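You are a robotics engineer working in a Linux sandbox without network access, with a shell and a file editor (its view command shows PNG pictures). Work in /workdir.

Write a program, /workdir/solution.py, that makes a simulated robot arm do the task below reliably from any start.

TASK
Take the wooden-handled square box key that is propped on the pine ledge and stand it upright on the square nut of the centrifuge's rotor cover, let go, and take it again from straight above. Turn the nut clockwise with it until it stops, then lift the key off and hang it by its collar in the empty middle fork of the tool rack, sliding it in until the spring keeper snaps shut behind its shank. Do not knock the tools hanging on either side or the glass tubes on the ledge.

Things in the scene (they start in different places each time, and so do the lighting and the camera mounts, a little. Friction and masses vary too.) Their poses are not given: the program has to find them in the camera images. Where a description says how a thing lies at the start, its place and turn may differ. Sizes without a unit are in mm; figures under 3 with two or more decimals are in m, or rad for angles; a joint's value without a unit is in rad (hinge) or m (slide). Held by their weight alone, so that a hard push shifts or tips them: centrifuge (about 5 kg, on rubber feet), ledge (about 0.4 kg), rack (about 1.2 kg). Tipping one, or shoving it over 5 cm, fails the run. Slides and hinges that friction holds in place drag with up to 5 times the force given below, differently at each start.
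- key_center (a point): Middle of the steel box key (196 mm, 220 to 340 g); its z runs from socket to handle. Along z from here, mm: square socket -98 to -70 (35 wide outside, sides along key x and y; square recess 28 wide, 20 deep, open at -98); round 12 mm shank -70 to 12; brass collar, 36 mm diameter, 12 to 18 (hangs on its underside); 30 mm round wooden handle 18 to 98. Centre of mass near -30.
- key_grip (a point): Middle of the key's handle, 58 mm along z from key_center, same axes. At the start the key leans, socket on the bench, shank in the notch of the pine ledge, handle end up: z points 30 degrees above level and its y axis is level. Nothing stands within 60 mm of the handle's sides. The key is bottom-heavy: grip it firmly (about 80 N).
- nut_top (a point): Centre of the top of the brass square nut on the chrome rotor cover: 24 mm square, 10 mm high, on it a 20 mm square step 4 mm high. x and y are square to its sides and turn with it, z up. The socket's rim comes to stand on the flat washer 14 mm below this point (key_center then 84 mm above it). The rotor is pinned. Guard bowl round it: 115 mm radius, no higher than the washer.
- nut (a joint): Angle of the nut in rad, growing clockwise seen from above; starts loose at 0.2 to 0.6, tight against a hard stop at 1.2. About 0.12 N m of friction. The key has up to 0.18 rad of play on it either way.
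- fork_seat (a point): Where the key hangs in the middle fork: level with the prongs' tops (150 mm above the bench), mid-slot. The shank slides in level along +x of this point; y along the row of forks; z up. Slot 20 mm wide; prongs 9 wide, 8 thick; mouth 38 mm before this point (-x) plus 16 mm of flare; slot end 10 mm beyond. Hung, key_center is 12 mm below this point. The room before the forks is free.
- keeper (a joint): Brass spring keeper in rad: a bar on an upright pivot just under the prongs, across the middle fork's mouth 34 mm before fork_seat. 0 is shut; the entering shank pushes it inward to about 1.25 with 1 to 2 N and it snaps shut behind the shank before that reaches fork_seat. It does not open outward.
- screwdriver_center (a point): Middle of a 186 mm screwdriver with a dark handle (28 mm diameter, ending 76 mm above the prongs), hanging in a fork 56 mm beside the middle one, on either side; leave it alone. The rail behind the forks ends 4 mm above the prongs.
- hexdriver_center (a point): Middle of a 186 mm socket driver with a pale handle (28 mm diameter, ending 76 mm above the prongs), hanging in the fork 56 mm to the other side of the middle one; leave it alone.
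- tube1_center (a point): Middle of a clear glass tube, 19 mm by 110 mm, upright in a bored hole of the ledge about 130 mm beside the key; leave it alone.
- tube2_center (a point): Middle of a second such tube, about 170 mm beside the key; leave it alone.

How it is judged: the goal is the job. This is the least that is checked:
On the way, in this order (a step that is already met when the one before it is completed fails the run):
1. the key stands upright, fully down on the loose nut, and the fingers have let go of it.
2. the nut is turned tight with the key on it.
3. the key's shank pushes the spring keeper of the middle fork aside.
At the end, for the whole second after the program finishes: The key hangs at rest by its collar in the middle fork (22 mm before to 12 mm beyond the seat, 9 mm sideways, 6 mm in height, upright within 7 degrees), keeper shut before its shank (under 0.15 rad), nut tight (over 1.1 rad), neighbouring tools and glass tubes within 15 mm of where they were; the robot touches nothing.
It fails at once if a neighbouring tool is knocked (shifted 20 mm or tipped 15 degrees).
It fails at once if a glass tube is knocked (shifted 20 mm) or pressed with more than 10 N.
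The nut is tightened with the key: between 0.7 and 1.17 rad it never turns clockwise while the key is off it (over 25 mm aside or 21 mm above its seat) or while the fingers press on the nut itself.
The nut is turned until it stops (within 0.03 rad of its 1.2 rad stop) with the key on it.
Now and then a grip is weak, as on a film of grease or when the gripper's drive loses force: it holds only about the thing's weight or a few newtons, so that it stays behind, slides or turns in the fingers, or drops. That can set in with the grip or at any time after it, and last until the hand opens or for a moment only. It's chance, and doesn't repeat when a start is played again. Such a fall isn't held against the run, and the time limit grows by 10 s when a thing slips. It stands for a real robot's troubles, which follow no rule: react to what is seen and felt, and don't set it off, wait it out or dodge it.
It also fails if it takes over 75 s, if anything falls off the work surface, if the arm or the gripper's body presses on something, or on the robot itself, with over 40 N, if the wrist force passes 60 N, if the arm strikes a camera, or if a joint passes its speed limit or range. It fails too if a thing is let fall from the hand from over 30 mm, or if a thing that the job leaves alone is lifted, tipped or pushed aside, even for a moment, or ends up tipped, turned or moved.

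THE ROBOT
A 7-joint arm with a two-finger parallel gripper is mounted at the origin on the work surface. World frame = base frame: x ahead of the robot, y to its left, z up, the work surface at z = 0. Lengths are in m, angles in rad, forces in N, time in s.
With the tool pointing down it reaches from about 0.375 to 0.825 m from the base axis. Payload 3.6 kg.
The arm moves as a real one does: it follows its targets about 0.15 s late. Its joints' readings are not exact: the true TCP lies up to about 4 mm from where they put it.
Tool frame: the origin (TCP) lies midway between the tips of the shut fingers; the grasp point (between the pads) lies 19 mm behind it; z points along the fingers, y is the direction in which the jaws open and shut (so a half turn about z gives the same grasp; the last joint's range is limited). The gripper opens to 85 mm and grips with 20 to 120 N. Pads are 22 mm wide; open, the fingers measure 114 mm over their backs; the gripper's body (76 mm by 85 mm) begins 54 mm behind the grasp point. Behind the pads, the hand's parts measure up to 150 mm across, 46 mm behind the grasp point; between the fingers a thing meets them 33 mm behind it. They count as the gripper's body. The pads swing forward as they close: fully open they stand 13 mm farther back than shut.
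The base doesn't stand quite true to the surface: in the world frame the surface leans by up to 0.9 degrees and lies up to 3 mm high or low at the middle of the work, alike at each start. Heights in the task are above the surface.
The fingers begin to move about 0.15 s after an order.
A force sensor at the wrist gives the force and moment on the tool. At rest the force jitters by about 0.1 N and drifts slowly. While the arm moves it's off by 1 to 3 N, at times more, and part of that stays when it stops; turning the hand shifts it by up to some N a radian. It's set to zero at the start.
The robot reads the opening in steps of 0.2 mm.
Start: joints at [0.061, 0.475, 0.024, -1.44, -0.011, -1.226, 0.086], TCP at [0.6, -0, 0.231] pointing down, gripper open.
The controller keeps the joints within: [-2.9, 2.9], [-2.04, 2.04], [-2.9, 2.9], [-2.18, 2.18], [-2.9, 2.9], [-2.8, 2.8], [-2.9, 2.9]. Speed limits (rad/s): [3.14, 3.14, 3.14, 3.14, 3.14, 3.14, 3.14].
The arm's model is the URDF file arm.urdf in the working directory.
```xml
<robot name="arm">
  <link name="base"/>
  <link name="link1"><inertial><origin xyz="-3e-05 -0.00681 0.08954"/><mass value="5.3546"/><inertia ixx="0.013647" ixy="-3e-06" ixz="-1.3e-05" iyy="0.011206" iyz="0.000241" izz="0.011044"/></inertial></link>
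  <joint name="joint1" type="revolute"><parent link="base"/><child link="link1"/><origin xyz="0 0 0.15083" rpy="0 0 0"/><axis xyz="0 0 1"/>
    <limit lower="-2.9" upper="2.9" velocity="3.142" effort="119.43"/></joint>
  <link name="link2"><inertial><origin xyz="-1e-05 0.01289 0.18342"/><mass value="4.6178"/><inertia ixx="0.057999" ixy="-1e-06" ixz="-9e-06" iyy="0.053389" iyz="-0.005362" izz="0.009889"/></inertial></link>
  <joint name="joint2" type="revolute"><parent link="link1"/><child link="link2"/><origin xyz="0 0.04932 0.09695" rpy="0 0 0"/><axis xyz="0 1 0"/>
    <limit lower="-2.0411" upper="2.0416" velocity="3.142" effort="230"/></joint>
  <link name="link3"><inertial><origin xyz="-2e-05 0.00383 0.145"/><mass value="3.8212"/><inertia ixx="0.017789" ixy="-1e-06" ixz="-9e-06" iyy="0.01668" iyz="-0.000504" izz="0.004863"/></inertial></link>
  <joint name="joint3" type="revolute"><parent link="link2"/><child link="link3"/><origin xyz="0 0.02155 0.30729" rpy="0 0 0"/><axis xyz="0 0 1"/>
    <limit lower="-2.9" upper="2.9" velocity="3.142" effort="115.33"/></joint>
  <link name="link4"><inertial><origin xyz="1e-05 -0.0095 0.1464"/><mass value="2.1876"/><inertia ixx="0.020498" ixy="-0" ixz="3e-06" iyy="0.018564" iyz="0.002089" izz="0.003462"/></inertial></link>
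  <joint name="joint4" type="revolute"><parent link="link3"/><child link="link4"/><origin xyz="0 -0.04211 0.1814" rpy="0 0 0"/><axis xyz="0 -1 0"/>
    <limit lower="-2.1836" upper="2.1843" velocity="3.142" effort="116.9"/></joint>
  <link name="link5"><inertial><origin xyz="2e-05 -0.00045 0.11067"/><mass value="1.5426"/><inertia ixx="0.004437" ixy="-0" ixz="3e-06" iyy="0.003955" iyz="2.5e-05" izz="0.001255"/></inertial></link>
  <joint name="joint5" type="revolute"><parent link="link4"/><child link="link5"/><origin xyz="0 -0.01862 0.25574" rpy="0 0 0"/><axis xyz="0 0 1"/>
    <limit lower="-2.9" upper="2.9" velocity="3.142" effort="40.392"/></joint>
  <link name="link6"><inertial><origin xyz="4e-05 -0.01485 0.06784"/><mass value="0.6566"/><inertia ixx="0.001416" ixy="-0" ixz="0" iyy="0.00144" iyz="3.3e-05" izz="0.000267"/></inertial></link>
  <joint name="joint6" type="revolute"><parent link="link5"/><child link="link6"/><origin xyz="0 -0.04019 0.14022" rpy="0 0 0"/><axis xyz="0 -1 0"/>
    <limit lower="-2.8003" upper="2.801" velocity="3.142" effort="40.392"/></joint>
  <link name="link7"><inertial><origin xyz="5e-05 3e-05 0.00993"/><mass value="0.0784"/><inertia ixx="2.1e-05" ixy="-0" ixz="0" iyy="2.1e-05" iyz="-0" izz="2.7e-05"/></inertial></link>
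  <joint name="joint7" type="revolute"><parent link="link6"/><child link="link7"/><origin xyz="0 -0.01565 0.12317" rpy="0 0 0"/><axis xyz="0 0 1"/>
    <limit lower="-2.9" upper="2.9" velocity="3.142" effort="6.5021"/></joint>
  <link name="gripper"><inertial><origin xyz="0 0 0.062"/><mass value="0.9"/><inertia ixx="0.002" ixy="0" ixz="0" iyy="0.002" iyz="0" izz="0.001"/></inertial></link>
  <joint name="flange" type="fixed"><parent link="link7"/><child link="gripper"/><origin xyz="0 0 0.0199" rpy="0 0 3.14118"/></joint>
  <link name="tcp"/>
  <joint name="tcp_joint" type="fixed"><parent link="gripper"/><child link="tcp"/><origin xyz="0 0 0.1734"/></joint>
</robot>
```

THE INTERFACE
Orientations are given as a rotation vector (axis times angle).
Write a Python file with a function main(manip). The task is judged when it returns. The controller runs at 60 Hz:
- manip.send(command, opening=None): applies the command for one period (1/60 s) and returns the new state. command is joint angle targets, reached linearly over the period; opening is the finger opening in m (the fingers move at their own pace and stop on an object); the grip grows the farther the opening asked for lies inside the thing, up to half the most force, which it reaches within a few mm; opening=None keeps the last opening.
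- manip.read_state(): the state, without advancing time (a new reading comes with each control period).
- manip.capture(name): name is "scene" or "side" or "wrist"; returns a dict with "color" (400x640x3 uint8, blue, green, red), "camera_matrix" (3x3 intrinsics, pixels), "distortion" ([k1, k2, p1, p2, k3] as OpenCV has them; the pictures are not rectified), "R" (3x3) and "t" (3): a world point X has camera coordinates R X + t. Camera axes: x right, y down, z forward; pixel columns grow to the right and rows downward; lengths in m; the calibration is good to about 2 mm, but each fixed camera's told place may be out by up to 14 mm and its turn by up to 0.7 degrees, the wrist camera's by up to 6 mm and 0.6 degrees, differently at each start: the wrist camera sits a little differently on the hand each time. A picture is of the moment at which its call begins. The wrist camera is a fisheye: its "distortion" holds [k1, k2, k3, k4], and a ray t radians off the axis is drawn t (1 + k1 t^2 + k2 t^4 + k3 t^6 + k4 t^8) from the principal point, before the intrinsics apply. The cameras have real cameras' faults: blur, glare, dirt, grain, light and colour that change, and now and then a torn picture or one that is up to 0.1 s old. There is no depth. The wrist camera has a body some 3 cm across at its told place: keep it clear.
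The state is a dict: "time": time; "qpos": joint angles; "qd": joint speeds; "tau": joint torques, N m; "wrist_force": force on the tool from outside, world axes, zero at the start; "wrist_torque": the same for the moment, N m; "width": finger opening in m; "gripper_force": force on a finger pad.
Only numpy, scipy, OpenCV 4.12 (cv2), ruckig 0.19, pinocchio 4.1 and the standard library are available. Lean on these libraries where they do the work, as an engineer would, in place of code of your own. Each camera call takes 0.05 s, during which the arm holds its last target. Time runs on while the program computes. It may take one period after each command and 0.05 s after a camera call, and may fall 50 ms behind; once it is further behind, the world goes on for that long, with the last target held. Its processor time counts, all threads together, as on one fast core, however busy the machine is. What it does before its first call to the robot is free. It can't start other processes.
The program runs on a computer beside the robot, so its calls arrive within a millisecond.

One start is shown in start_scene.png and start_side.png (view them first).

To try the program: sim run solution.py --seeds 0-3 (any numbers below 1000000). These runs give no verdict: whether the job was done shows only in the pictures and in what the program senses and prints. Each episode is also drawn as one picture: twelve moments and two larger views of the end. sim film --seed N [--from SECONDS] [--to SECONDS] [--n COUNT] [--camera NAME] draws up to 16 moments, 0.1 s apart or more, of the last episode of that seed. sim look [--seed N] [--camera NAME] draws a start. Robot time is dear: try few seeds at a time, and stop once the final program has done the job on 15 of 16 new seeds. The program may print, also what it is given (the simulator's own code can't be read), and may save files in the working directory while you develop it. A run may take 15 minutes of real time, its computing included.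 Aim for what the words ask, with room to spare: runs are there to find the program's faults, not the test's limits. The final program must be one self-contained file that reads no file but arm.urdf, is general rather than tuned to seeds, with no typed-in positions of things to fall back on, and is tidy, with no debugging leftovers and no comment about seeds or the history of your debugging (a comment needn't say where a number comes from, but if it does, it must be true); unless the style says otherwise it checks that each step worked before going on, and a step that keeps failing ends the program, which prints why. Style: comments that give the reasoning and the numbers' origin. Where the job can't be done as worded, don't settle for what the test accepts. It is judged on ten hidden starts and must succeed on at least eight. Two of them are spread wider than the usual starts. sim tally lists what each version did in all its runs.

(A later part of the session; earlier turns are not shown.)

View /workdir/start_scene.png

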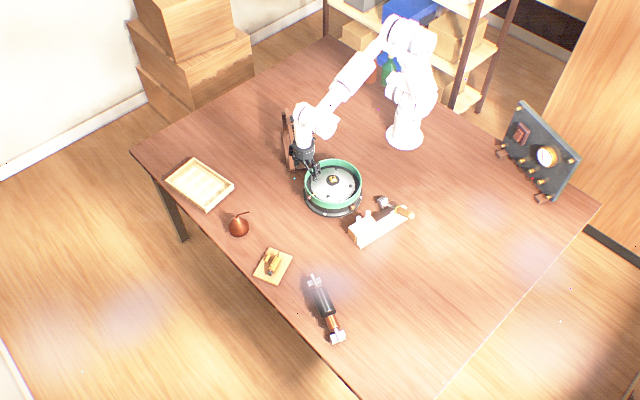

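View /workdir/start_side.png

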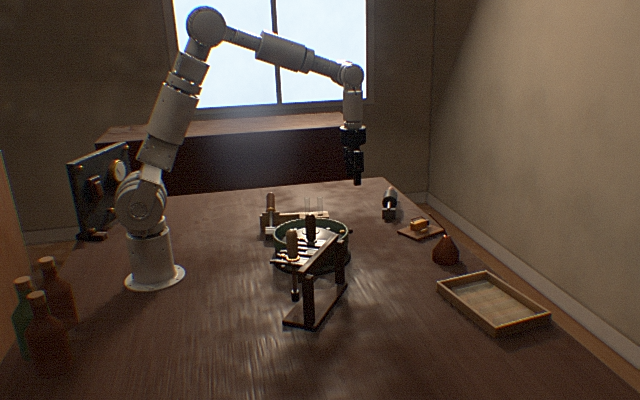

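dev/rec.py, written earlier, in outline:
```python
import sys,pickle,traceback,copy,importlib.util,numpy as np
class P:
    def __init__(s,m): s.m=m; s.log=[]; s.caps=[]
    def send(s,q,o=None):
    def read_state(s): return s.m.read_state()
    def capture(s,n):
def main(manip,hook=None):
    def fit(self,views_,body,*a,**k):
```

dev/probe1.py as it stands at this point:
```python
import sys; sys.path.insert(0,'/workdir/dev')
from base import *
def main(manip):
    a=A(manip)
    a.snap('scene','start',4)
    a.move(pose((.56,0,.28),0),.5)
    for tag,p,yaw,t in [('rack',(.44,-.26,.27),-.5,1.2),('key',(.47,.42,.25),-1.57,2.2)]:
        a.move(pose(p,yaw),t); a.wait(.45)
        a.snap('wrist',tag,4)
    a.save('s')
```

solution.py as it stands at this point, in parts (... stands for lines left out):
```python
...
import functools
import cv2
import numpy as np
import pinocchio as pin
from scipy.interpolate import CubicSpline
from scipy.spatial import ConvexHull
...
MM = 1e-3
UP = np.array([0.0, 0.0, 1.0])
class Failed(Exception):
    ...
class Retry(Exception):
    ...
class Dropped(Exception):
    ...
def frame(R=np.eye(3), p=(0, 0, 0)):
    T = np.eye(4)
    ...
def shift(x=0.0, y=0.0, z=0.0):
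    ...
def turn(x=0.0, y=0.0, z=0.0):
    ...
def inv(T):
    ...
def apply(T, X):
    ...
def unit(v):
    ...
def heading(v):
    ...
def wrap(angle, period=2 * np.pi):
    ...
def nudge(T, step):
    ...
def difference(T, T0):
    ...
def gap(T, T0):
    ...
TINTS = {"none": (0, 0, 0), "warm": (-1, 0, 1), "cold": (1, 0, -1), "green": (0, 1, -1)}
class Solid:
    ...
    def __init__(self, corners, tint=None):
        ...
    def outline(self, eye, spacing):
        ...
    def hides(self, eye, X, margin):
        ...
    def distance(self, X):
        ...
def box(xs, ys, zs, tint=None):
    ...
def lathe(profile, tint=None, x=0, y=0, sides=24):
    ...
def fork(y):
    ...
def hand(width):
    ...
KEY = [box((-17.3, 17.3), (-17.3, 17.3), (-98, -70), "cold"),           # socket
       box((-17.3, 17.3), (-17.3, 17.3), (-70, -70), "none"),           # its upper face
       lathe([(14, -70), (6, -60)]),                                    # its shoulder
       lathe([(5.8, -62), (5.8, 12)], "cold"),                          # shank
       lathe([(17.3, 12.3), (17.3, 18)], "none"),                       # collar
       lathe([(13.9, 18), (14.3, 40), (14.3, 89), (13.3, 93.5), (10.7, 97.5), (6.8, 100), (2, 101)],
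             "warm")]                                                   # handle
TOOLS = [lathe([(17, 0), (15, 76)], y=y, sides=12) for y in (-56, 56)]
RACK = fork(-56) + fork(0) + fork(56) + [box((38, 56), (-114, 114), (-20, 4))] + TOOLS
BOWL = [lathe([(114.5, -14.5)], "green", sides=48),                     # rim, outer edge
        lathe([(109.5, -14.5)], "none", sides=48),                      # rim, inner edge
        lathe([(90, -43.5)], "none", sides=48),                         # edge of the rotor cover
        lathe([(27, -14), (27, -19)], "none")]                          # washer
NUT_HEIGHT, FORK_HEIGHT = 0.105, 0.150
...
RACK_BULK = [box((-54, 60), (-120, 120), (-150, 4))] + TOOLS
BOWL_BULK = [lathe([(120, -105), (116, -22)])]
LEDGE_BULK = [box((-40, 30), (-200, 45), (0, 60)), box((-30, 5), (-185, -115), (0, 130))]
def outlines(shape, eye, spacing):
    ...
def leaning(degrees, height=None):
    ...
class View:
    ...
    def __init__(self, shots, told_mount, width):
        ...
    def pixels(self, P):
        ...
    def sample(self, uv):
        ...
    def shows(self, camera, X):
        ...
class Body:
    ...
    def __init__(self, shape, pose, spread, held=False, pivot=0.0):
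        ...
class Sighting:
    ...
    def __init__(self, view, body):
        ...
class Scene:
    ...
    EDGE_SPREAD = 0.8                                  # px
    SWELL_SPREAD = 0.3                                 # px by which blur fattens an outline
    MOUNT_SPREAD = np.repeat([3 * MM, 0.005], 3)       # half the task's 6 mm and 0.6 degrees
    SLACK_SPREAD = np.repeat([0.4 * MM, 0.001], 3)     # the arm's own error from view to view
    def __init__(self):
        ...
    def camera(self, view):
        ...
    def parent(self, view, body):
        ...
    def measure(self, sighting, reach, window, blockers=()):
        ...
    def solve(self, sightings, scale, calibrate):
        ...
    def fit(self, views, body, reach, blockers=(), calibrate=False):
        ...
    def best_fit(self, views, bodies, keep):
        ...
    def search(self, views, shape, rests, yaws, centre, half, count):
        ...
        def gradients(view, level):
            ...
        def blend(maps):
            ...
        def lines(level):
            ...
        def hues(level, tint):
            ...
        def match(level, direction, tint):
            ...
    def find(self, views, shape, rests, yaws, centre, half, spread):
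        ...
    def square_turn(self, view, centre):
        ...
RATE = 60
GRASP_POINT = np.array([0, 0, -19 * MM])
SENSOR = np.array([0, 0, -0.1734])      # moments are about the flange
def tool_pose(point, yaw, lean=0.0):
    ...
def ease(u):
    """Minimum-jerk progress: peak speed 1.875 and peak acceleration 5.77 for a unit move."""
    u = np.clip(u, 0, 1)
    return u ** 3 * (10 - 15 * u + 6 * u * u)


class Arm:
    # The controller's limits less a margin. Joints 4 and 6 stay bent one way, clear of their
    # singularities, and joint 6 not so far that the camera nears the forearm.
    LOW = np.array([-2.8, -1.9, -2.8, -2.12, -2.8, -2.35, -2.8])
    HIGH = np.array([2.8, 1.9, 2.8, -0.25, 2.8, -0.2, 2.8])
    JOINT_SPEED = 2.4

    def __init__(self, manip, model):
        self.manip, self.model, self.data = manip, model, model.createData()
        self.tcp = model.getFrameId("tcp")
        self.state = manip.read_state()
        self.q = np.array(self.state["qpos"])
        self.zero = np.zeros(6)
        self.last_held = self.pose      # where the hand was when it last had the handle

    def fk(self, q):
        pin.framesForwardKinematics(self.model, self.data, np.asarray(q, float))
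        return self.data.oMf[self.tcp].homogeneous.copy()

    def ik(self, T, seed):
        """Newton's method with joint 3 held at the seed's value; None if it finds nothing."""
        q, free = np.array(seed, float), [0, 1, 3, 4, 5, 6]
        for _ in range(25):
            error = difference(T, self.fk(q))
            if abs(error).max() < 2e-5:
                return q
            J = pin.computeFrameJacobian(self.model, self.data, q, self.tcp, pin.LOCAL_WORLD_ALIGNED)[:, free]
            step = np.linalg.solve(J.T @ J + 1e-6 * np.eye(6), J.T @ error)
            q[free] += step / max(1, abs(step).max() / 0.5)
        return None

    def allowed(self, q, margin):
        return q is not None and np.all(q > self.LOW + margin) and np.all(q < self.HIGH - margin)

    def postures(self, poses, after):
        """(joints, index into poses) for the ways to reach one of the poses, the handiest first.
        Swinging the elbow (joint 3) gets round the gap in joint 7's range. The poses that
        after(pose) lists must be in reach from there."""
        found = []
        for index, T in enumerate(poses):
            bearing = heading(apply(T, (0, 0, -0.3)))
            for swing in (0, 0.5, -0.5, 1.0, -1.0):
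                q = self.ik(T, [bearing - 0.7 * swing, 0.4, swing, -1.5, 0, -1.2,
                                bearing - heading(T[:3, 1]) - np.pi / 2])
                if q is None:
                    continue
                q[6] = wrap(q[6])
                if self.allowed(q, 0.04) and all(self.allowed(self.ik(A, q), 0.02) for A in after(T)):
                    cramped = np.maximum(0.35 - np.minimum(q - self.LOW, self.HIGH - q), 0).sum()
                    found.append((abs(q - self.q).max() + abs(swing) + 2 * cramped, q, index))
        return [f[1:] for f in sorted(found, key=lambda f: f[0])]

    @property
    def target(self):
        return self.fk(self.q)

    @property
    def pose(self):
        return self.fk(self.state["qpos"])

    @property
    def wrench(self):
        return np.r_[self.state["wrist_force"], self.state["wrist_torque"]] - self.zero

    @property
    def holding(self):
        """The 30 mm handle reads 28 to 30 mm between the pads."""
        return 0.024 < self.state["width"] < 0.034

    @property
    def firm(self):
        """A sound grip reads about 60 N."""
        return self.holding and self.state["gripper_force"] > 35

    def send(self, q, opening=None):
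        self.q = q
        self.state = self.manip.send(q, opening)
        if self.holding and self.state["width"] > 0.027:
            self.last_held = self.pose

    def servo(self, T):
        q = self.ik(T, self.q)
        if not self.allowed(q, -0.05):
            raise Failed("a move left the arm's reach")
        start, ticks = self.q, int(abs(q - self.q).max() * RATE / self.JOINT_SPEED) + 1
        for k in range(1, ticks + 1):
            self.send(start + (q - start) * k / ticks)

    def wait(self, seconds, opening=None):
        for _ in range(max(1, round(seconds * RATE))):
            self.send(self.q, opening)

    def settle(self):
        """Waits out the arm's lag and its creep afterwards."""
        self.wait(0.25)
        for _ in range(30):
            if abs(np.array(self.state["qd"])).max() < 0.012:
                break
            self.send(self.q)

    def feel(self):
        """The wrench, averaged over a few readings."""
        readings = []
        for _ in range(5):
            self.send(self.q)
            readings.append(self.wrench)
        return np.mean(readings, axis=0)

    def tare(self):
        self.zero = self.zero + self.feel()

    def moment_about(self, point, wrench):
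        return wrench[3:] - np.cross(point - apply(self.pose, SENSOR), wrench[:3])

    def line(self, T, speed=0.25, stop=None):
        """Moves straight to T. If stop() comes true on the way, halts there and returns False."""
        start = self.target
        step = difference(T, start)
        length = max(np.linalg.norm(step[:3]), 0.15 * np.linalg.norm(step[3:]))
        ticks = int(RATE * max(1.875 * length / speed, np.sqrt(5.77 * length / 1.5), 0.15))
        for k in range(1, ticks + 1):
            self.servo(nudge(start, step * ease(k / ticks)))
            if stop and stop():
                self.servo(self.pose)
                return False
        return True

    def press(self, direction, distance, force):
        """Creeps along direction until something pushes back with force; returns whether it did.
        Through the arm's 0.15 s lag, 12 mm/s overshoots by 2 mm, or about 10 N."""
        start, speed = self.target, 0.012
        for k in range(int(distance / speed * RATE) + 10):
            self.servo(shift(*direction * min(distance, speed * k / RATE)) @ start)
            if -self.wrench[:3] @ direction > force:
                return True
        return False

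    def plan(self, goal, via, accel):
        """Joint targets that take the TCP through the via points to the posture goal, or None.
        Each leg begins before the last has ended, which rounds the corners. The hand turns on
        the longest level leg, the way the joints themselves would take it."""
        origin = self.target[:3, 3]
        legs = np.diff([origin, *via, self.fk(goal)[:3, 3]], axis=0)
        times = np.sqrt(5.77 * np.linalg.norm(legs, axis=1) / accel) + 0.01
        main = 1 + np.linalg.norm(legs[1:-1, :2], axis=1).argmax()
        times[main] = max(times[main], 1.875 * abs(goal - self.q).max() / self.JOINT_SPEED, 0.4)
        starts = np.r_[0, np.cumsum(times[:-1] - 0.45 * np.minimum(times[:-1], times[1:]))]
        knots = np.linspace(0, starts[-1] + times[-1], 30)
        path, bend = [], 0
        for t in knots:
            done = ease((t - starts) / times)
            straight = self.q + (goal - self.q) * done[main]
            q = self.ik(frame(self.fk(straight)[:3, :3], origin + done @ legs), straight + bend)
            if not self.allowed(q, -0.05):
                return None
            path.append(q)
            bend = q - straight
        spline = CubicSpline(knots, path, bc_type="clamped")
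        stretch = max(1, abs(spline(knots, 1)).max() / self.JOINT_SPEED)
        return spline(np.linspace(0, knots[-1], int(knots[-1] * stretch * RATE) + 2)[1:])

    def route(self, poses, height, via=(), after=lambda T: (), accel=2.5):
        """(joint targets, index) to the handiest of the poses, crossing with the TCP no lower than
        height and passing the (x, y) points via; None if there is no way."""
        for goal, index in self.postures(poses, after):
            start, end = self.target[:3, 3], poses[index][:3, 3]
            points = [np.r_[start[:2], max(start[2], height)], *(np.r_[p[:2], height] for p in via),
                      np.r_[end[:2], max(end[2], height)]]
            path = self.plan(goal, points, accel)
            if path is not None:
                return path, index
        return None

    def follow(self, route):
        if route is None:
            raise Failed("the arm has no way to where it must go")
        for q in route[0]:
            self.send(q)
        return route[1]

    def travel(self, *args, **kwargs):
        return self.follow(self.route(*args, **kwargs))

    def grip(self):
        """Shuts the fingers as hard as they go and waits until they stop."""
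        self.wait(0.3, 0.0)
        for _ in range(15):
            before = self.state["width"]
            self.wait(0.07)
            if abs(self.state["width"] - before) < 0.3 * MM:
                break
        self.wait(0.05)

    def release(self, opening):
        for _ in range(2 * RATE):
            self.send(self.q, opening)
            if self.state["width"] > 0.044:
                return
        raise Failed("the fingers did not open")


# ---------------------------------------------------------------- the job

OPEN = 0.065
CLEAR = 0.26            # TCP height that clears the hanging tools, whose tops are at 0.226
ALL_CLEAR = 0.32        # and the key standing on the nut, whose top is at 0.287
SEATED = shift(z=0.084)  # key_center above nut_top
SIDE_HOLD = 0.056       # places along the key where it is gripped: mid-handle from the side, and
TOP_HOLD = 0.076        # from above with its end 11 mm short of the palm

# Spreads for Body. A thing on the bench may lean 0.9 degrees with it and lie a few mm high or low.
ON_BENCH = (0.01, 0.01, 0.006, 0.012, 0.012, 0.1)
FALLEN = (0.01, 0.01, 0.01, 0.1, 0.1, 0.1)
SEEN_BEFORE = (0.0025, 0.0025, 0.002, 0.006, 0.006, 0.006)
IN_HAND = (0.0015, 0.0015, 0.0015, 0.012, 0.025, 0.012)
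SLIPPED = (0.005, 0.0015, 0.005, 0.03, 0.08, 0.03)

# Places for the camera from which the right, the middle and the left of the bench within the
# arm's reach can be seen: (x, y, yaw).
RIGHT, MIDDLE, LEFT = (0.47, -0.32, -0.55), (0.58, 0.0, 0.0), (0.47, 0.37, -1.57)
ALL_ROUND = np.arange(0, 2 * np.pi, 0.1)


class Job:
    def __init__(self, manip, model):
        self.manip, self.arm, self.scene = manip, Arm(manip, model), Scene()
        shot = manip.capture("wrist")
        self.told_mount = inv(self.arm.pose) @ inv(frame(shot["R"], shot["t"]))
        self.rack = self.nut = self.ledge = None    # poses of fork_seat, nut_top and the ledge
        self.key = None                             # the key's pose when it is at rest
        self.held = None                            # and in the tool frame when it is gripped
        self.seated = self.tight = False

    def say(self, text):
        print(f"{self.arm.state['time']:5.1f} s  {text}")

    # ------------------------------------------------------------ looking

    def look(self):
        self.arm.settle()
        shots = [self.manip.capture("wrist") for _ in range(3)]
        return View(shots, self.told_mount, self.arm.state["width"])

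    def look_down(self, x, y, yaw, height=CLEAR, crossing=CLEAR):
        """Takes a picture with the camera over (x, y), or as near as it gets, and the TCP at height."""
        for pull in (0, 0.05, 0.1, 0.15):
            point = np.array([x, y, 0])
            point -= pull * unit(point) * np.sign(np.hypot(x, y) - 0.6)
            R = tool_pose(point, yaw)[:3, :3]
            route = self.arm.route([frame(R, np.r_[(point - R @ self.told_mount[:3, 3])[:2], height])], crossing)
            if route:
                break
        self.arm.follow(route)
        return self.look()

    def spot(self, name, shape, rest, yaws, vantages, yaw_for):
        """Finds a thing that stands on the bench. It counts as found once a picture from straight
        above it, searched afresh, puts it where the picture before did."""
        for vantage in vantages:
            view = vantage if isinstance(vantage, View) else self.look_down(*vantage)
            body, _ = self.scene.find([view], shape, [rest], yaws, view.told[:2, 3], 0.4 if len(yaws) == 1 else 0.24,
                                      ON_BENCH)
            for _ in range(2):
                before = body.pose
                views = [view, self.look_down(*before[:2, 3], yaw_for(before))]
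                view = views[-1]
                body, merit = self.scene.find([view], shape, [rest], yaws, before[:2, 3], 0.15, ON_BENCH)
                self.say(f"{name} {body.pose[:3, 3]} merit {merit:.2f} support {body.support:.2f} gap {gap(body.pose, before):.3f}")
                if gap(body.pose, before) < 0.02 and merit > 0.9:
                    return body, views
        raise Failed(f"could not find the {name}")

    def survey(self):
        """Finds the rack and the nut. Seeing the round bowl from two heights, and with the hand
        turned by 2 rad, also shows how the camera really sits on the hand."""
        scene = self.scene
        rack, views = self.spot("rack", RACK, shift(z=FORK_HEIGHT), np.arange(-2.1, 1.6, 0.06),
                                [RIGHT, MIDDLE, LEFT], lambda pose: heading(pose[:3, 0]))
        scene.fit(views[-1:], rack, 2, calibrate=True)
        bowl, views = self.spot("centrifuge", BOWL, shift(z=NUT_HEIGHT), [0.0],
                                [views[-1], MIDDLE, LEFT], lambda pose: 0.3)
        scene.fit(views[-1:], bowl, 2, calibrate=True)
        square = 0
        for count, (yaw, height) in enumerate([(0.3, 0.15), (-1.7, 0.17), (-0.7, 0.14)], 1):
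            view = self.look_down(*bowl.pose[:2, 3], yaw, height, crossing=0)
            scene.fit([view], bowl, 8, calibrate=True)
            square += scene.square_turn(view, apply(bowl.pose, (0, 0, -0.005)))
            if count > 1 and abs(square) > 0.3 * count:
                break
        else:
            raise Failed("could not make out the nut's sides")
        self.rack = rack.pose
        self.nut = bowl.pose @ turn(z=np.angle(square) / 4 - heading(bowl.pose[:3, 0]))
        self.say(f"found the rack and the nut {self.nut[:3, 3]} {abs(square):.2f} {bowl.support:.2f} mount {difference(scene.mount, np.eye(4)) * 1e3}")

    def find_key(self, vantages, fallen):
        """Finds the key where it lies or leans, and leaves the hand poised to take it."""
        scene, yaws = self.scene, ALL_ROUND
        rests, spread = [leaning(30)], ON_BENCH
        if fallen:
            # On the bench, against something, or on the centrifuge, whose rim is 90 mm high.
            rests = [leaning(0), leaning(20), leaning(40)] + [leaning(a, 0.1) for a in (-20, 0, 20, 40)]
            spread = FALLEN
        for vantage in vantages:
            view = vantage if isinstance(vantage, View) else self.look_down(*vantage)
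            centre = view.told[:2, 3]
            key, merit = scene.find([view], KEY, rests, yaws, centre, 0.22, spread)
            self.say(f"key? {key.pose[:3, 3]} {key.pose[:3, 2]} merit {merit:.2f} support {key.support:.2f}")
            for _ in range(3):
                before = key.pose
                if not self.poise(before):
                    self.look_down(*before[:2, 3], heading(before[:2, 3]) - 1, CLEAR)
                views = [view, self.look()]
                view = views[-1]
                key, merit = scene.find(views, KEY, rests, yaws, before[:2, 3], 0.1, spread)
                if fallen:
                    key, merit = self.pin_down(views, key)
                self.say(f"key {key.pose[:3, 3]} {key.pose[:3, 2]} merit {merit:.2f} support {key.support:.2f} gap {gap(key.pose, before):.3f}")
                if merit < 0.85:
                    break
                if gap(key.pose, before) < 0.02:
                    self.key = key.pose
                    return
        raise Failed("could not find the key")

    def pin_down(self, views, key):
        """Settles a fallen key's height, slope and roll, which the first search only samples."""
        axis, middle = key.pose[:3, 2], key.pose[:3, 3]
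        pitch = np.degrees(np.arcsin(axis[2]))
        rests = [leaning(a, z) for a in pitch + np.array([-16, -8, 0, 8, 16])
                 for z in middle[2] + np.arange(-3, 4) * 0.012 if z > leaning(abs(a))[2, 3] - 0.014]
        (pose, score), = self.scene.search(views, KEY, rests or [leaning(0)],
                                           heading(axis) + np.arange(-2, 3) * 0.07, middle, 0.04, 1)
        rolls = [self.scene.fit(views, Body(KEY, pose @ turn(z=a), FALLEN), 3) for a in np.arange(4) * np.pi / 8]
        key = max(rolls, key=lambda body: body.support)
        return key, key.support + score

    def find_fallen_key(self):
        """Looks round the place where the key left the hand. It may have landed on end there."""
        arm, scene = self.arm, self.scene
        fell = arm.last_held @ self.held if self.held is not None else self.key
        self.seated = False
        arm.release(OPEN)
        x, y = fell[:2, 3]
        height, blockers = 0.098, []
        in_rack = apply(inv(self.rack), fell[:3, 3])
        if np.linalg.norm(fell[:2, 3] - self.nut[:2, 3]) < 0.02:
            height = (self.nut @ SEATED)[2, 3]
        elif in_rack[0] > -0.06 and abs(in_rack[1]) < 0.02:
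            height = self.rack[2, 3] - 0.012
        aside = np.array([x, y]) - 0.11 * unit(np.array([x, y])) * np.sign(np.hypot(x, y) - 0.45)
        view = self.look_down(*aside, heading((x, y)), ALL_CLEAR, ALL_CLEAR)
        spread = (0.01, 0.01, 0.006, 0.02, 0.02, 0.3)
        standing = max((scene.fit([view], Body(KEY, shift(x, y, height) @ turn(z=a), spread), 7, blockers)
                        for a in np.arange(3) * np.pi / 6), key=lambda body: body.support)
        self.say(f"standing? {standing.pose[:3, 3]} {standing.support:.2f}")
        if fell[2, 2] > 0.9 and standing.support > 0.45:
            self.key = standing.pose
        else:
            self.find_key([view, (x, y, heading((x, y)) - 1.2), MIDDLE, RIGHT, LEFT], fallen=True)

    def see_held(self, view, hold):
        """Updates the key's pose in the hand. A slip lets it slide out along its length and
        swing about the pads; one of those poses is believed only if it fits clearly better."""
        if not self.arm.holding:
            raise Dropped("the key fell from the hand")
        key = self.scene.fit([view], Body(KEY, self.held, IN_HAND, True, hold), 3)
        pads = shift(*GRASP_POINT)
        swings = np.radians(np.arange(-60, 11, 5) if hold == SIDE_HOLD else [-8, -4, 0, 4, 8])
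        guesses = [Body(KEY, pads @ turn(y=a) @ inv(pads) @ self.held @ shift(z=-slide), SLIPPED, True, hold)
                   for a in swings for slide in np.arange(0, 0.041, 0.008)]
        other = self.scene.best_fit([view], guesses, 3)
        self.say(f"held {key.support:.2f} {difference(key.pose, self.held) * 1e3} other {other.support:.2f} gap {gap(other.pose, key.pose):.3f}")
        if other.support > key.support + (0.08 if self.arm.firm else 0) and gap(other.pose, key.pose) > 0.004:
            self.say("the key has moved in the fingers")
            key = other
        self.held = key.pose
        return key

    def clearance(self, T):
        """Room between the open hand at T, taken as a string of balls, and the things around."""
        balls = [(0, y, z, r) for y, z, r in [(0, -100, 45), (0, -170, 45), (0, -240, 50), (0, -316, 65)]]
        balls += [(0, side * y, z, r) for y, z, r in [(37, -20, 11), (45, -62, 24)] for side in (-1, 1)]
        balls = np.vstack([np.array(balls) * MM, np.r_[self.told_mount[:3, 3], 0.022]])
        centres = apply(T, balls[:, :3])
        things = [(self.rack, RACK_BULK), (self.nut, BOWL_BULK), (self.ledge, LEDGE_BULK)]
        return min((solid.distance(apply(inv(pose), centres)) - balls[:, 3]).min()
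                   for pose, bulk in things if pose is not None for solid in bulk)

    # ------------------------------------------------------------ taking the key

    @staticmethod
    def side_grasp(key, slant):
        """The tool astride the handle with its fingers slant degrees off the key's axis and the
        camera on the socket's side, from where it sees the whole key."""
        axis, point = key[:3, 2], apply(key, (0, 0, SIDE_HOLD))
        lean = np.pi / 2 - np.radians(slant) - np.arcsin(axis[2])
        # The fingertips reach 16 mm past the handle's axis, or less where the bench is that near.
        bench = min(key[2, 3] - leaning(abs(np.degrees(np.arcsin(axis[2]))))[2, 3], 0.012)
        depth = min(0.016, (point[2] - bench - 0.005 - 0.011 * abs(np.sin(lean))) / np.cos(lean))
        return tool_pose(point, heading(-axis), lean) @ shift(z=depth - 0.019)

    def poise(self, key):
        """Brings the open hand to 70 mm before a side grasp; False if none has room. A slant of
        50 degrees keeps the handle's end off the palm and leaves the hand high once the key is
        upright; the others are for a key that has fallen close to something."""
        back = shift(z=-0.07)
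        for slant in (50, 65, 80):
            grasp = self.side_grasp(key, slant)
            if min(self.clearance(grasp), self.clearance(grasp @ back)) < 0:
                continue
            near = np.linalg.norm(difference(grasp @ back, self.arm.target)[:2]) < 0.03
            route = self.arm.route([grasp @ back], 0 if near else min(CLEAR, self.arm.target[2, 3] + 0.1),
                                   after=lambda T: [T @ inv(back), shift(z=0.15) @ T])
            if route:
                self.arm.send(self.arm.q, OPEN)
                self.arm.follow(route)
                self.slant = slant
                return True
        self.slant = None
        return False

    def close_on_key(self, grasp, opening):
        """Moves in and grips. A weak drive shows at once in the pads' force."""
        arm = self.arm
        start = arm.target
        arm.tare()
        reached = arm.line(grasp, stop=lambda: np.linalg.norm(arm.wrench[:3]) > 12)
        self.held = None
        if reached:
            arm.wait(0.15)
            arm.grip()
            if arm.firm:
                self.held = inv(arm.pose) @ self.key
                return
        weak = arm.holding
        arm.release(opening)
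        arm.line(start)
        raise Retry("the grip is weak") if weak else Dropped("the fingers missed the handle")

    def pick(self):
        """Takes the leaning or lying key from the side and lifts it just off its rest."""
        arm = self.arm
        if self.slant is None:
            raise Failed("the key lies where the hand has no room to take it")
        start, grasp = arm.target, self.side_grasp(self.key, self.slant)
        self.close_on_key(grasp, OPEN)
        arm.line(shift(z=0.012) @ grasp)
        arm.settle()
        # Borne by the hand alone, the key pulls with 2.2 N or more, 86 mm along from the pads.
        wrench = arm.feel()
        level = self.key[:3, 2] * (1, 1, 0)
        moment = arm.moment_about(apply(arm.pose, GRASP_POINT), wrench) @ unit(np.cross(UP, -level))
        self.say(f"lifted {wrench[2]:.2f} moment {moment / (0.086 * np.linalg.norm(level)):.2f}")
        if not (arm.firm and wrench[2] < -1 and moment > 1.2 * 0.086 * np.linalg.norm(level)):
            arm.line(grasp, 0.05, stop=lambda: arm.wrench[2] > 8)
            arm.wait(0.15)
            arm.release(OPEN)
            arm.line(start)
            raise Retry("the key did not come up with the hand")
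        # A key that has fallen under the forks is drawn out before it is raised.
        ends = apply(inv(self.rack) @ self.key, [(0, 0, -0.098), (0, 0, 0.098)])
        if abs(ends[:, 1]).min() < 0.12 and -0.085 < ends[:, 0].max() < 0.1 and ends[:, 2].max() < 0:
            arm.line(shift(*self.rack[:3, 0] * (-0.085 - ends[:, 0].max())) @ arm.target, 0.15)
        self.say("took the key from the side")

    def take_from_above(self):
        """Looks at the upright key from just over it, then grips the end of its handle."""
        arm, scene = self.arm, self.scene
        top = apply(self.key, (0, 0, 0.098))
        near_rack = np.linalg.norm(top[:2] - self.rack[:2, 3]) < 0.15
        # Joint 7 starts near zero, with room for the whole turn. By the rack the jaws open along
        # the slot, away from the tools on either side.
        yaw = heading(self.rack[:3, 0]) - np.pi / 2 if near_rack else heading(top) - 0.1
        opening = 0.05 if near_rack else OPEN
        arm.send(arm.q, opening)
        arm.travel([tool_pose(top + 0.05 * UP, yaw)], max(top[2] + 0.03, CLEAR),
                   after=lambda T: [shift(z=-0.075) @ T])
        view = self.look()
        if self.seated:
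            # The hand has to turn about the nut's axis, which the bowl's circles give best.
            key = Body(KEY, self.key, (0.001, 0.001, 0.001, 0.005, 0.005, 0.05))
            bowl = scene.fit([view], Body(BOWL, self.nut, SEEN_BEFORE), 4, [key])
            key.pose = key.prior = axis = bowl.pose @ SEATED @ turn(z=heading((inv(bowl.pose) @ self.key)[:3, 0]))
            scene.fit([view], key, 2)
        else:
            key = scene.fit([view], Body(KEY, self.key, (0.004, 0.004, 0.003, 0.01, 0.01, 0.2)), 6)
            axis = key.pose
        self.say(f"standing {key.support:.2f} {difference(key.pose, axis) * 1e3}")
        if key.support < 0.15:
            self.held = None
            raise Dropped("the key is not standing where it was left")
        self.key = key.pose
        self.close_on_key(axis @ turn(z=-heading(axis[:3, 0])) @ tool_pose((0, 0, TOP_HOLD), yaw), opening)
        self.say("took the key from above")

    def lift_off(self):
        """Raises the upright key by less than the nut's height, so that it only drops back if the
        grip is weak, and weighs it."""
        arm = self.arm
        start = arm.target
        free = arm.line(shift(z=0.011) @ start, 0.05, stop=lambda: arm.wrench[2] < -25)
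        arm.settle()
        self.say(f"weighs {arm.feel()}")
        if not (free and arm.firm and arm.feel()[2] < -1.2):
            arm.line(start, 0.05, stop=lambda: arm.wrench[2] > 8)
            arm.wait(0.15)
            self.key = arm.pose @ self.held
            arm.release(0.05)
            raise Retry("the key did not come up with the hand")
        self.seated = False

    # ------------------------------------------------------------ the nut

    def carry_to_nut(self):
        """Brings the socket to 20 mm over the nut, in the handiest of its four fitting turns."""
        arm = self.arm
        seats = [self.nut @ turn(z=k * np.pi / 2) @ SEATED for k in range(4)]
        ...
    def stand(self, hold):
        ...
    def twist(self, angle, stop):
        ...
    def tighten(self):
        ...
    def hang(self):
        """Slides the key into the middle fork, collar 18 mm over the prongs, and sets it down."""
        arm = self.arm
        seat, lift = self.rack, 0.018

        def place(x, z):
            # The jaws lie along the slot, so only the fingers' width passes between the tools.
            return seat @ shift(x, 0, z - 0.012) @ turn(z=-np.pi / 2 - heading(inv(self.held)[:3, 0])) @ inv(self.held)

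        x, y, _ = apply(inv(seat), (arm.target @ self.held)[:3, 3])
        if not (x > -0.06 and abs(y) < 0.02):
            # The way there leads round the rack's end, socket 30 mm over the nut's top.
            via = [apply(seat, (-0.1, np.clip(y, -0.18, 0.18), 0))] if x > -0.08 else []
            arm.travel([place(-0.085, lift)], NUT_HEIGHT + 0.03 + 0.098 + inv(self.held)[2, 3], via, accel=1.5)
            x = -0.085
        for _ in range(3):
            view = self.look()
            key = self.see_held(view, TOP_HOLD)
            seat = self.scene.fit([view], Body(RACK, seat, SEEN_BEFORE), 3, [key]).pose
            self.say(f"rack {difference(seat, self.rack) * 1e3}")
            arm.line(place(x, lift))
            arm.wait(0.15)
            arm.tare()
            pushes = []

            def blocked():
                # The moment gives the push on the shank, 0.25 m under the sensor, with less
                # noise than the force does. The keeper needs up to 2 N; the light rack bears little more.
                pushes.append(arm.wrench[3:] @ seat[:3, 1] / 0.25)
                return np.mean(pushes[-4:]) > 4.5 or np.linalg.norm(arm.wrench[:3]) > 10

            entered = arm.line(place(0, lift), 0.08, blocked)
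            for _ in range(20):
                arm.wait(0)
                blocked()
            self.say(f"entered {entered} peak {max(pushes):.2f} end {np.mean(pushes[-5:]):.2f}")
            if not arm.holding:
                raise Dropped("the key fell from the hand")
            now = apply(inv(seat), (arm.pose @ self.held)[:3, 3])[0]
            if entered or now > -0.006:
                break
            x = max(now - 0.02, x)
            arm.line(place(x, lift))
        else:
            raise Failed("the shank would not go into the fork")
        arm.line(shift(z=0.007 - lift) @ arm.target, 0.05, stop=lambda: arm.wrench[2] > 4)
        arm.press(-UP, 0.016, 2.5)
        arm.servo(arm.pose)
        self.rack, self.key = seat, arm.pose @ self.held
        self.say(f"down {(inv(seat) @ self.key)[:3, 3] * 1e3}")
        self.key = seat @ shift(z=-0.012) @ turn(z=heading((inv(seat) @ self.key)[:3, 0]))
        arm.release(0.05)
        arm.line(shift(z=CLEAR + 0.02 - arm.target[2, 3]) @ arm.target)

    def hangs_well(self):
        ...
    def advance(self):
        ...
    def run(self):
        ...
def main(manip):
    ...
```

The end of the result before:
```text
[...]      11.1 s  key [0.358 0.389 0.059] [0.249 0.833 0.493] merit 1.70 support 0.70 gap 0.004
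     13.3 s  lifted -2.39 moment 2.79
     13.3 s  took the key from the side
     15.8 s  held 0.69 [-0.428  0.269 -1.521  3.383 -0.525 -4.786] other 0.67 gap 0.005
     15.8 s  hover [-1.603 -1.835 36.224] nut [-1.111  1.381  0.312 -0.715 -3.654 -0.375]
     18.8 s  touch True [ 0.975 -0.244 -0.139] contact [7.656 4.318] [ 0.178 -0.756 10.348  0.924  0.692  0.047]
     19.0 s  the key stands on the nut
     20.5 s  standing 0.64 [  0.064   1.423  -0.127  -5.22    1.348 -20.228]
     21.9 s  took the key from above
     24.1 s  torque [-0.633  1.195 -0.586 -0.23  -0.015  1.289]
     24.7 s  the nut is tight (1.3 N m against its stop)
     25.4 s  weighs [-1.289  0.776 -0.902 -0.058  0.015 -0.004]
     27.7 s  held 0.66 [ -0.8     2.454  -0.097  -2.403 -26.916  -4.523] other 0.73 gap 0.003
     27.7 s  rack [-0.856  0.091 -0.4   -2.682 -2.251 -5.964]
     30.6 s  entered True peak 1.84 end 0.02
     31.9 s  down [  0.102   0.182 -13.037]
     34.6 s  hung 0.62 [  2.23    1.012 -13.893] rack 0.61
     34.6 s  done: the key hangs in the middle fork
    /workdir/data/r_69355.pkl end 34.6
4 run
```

```bash
cd /workdir; python3 - <<'E'
s=open('solution.py').read()
a=s.index("    def lift_off(self):"); b=s.index("    # ------------------------------------------------------------ the nut")
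s=s[:a]+'''    def lift_off(self):
        """Raises the upright key straight up, far enough to leave it behind if it does not come."""
        arm = self.arm
        start = arm.target
        free = arm.line(shift(z=0.045) @ start, 0.12, stop=lambda: arm.wrench[2] < -25 or not arm.firm)
        arm.wait(0.25)
        if not arm.holding:
            raise Dropped("the key stayed behind")
        if not (free and arm.firm):
            arm.line(start, 0.08, stop=lambda: arm.wrench[2] > 8)
            arm.wait(0.15)
            self.key = start @ self.held
            arm.release(0.05)
            raise Retry("the key did not come up with the hand")
        self.seated = False

'''+s[b:]
s=s.replace('''                self.held = inv(arm.pose) @ self.key
                return
''','''                # The pads centre the handle between them and square it to their faces.
                held = inv(arm.pose) @ self.key
                axis = held[:3, 2]
                held[:3, :3] = pin.exp3(np.cross(axis, unit(axis * (1, 0, 1)))) @ held[:3, :3]
                held[1, 3] = 0
                self.held = held
                return
''')
s=s.replace("arm.press(-UP, 0.016, 2.5)","arm.press(-UP, 0.022, 2.5)")
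s=s.replace("SEEN_BEFORE = (0.0025, 0.0025, 0.002,","SEEN_BEFORE = (0.0025, 0.0025, 0.0012,")
open('solution.py','w').write(s)
E
cat > dev/hint.py <<'E'
import sys; sys.path.insert(0,'/workdir/dev')
import rec,numpy as np
S=rec.S
def hook(p,S):
    def stand(self,hold):
        arm=self.arm; on=self.carry_to_nut(); view=self.look(); key=self.see_held(view,hold)
        nut=self.scene.fit([view],S.Body(S.BOWL,self.nut,S.SEEN_BEFORE),5,[key]).pose; seat=nut@on
        print('tool dir in seat',(S.inv(seat)@arm.pose)[:3,2])
        for aim in [(0,0),(3,0),(-3,0),(0,3),(0,-3),(6,0),(-6,0),(0,6),(0,-6),(4,4),(-4,-4)]:
            aim=np.array(aim)*1e-3
            arm.line(seat@S.shift(*aim,.018)@S.inv(self.held)); arm.settle(); arm.tare()
            t=arm.press(-seat[:3,2],.024,4); arm.wait(.2); off=S.inv(seat)@arm.pose@self.held; w=arm.feel()
            m=seat[:3,:3].T@arm.moment_about(S.apply(arm.pose@self.held,(0,0,-.098)),w)
            w2=w.copy(); w2[:2]=0; m2=seat[:3,:3].T@arm.moment_about(S.apply(arm.pose@self.held,(0,0,-.098)),w2)
            print(aim*1e3,off[:3,3]*1e3,np.array([-m[1],m[0]])/w[2]*1e3,np.array([-m2[1],m2[0]])/w[2]*1e3,seat[:3,:3].T@w[:3])
            arm.line(seat@S.shift(*aim,.02)@S.inv(self.held))
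        raise S.Failed('test over')
    S.Job.stand=stand
def main(manip): rec.main(manip,hook)
E
python3 dev/rv.py 69255,69517,69402,69355 "[10,11,12]"; sim run dev/hint.py --seeds 3,11 2>&1 | grep -v drawn | grep -v " s  "
```

View /workdir/pics/m.png

```text
seed 3: ran (34.93 s, 1.0 s of it while the program computed)
  peaks (forces smoothed over 0.04 s; joint_speed as a share of its limit): {'wrist_N': 8.24, 'joint_speed': 0.76}
  printed:
    tool dir in seat [ 0.77   0.002 -0.638]
    [0. 0.] [-0.061  0.076 10.385] [-204.943   51.393] [-259.793    2.655] [-0.093 -0.084  0.434]
    [3. 0.] [ 2.787 -0.743 13.47 ] [-70.243  70.463] [-400.682  -10.586] [-0.769 -0.19   0.595]
    [-3.  0.] [-2.593 -0.041  3.041] [24.05  -1.528] [-6.857  7.205] [-1.334  0.355 11.048]
    [0. 3.] [ 0.596  2.988 12.331] [ 16.403 -12.957] [-4.15  -3.079] [-0.89   0.406 11.103]
    [ 0. -3.] [ 0.365 -3.754 12.587] [13.077 10.904] [-3.511 13.916] [-0.716  0.108 11.083]
    [6. 0.] [ 6.633 -0.07  16.595] [12.034  0.027] [10.261 16.059] [-0.06   0.545  8.982]
    [-6.  0.] [-6.553 -0.434 16.766] [30.099  1.777] [-11.791  23.621] [-1.595  0.813  9.74 ]
    [0. 6.] [ 0.522  6.097 16.782] [  3.523 -14.672] [-2.099 14.416] [-0.202  1.035  9.264]
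    [ 0. -6.] [ 0.367 -6.143 16.579] [13.381 21.893] [-3.131 29.592] [-0.61   0.266  9.475]
    [4. 4.] [ 4.52   3.938 16.562] [ 2.011 -2.987] [13.64  7.66] [0.429 0.371 9.369]
    [-4. -4.] [-4.203 -4.131 12.784] [13.252 14.805] [-11.342  19.925] [-1.028  0.192 10.708]
    Stopped: test over
    /workdir/data/r_69517.pkl end 33.5
seed 11: ran (38.48 s, 1.03 s of it while the program computed)
  peaks (forces smoothed over 0.04 s; joint_speed as a share of its limit): {'wrist_N': 9.9, 'joint_speed': 0.76}
  printed:
    tool dir in seat [ 0.766  0.001 -0.643]
    [0. 0.] [ 0.97  -0.267  0.024] [2.336 3.113] [-8.658 11.984] [-0.396  0.28  10.127]
    [3. 0.] [ 3.952 -0.44   9.765] [1.197 2.188] [-13.408  12.781] [-0.56   0.362 10.507]
    [-3.  0.] [-2.876 -0.035  9.534] [27.098  0.219] [-12.018   8.667] [-1.653  0.287 11.038]
    [0. 3.] [0.602 2.987 9.597] [  9.132 -12.408] [-12.466   3.957] [-0.868  0.613 10.723]
    [ 0. -3.] [ 0.772 -3.741  9.651] [ 8.38  17.818] [-16.829  17.094] [-1.059 -0.113 11.152]
    [6. 0.] [ 7.46  -0.648 13.727] [-2.019 -0.016] [-23.935   9.635] [-0.939  0.352 11.429]
    [-6.  0.] [-6.166 -0.264 13.746] [25.116  2.648] [-19.73    6.634] [-2.024  0.099 11.742]
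    [0. 6.] [ 1.07   5.775 13.721] [ 10.86  -14.896] [-22.388   0.793] [-1.473  0.633 11.611]
    [ 0. -6.] [ 0.069 -6.741 13.676] [15.761 18.489] [-23.509  13.647] [-1.788 -0.313 11.893]
    [4. 4.] [4.878 3.609 9.901] [-7.121 -1.989] [-19.225   5.512] [-0.481  0.247 11.085]
    [-4. -4.] [-3.654 -5.156 13.539] [23.12  12.907] [-20.203  11.777] [-1.95  -0.137 11.724]
    Stopped: test over
    /workdir/data/r_69355.pkl end 37.0
2 run
```

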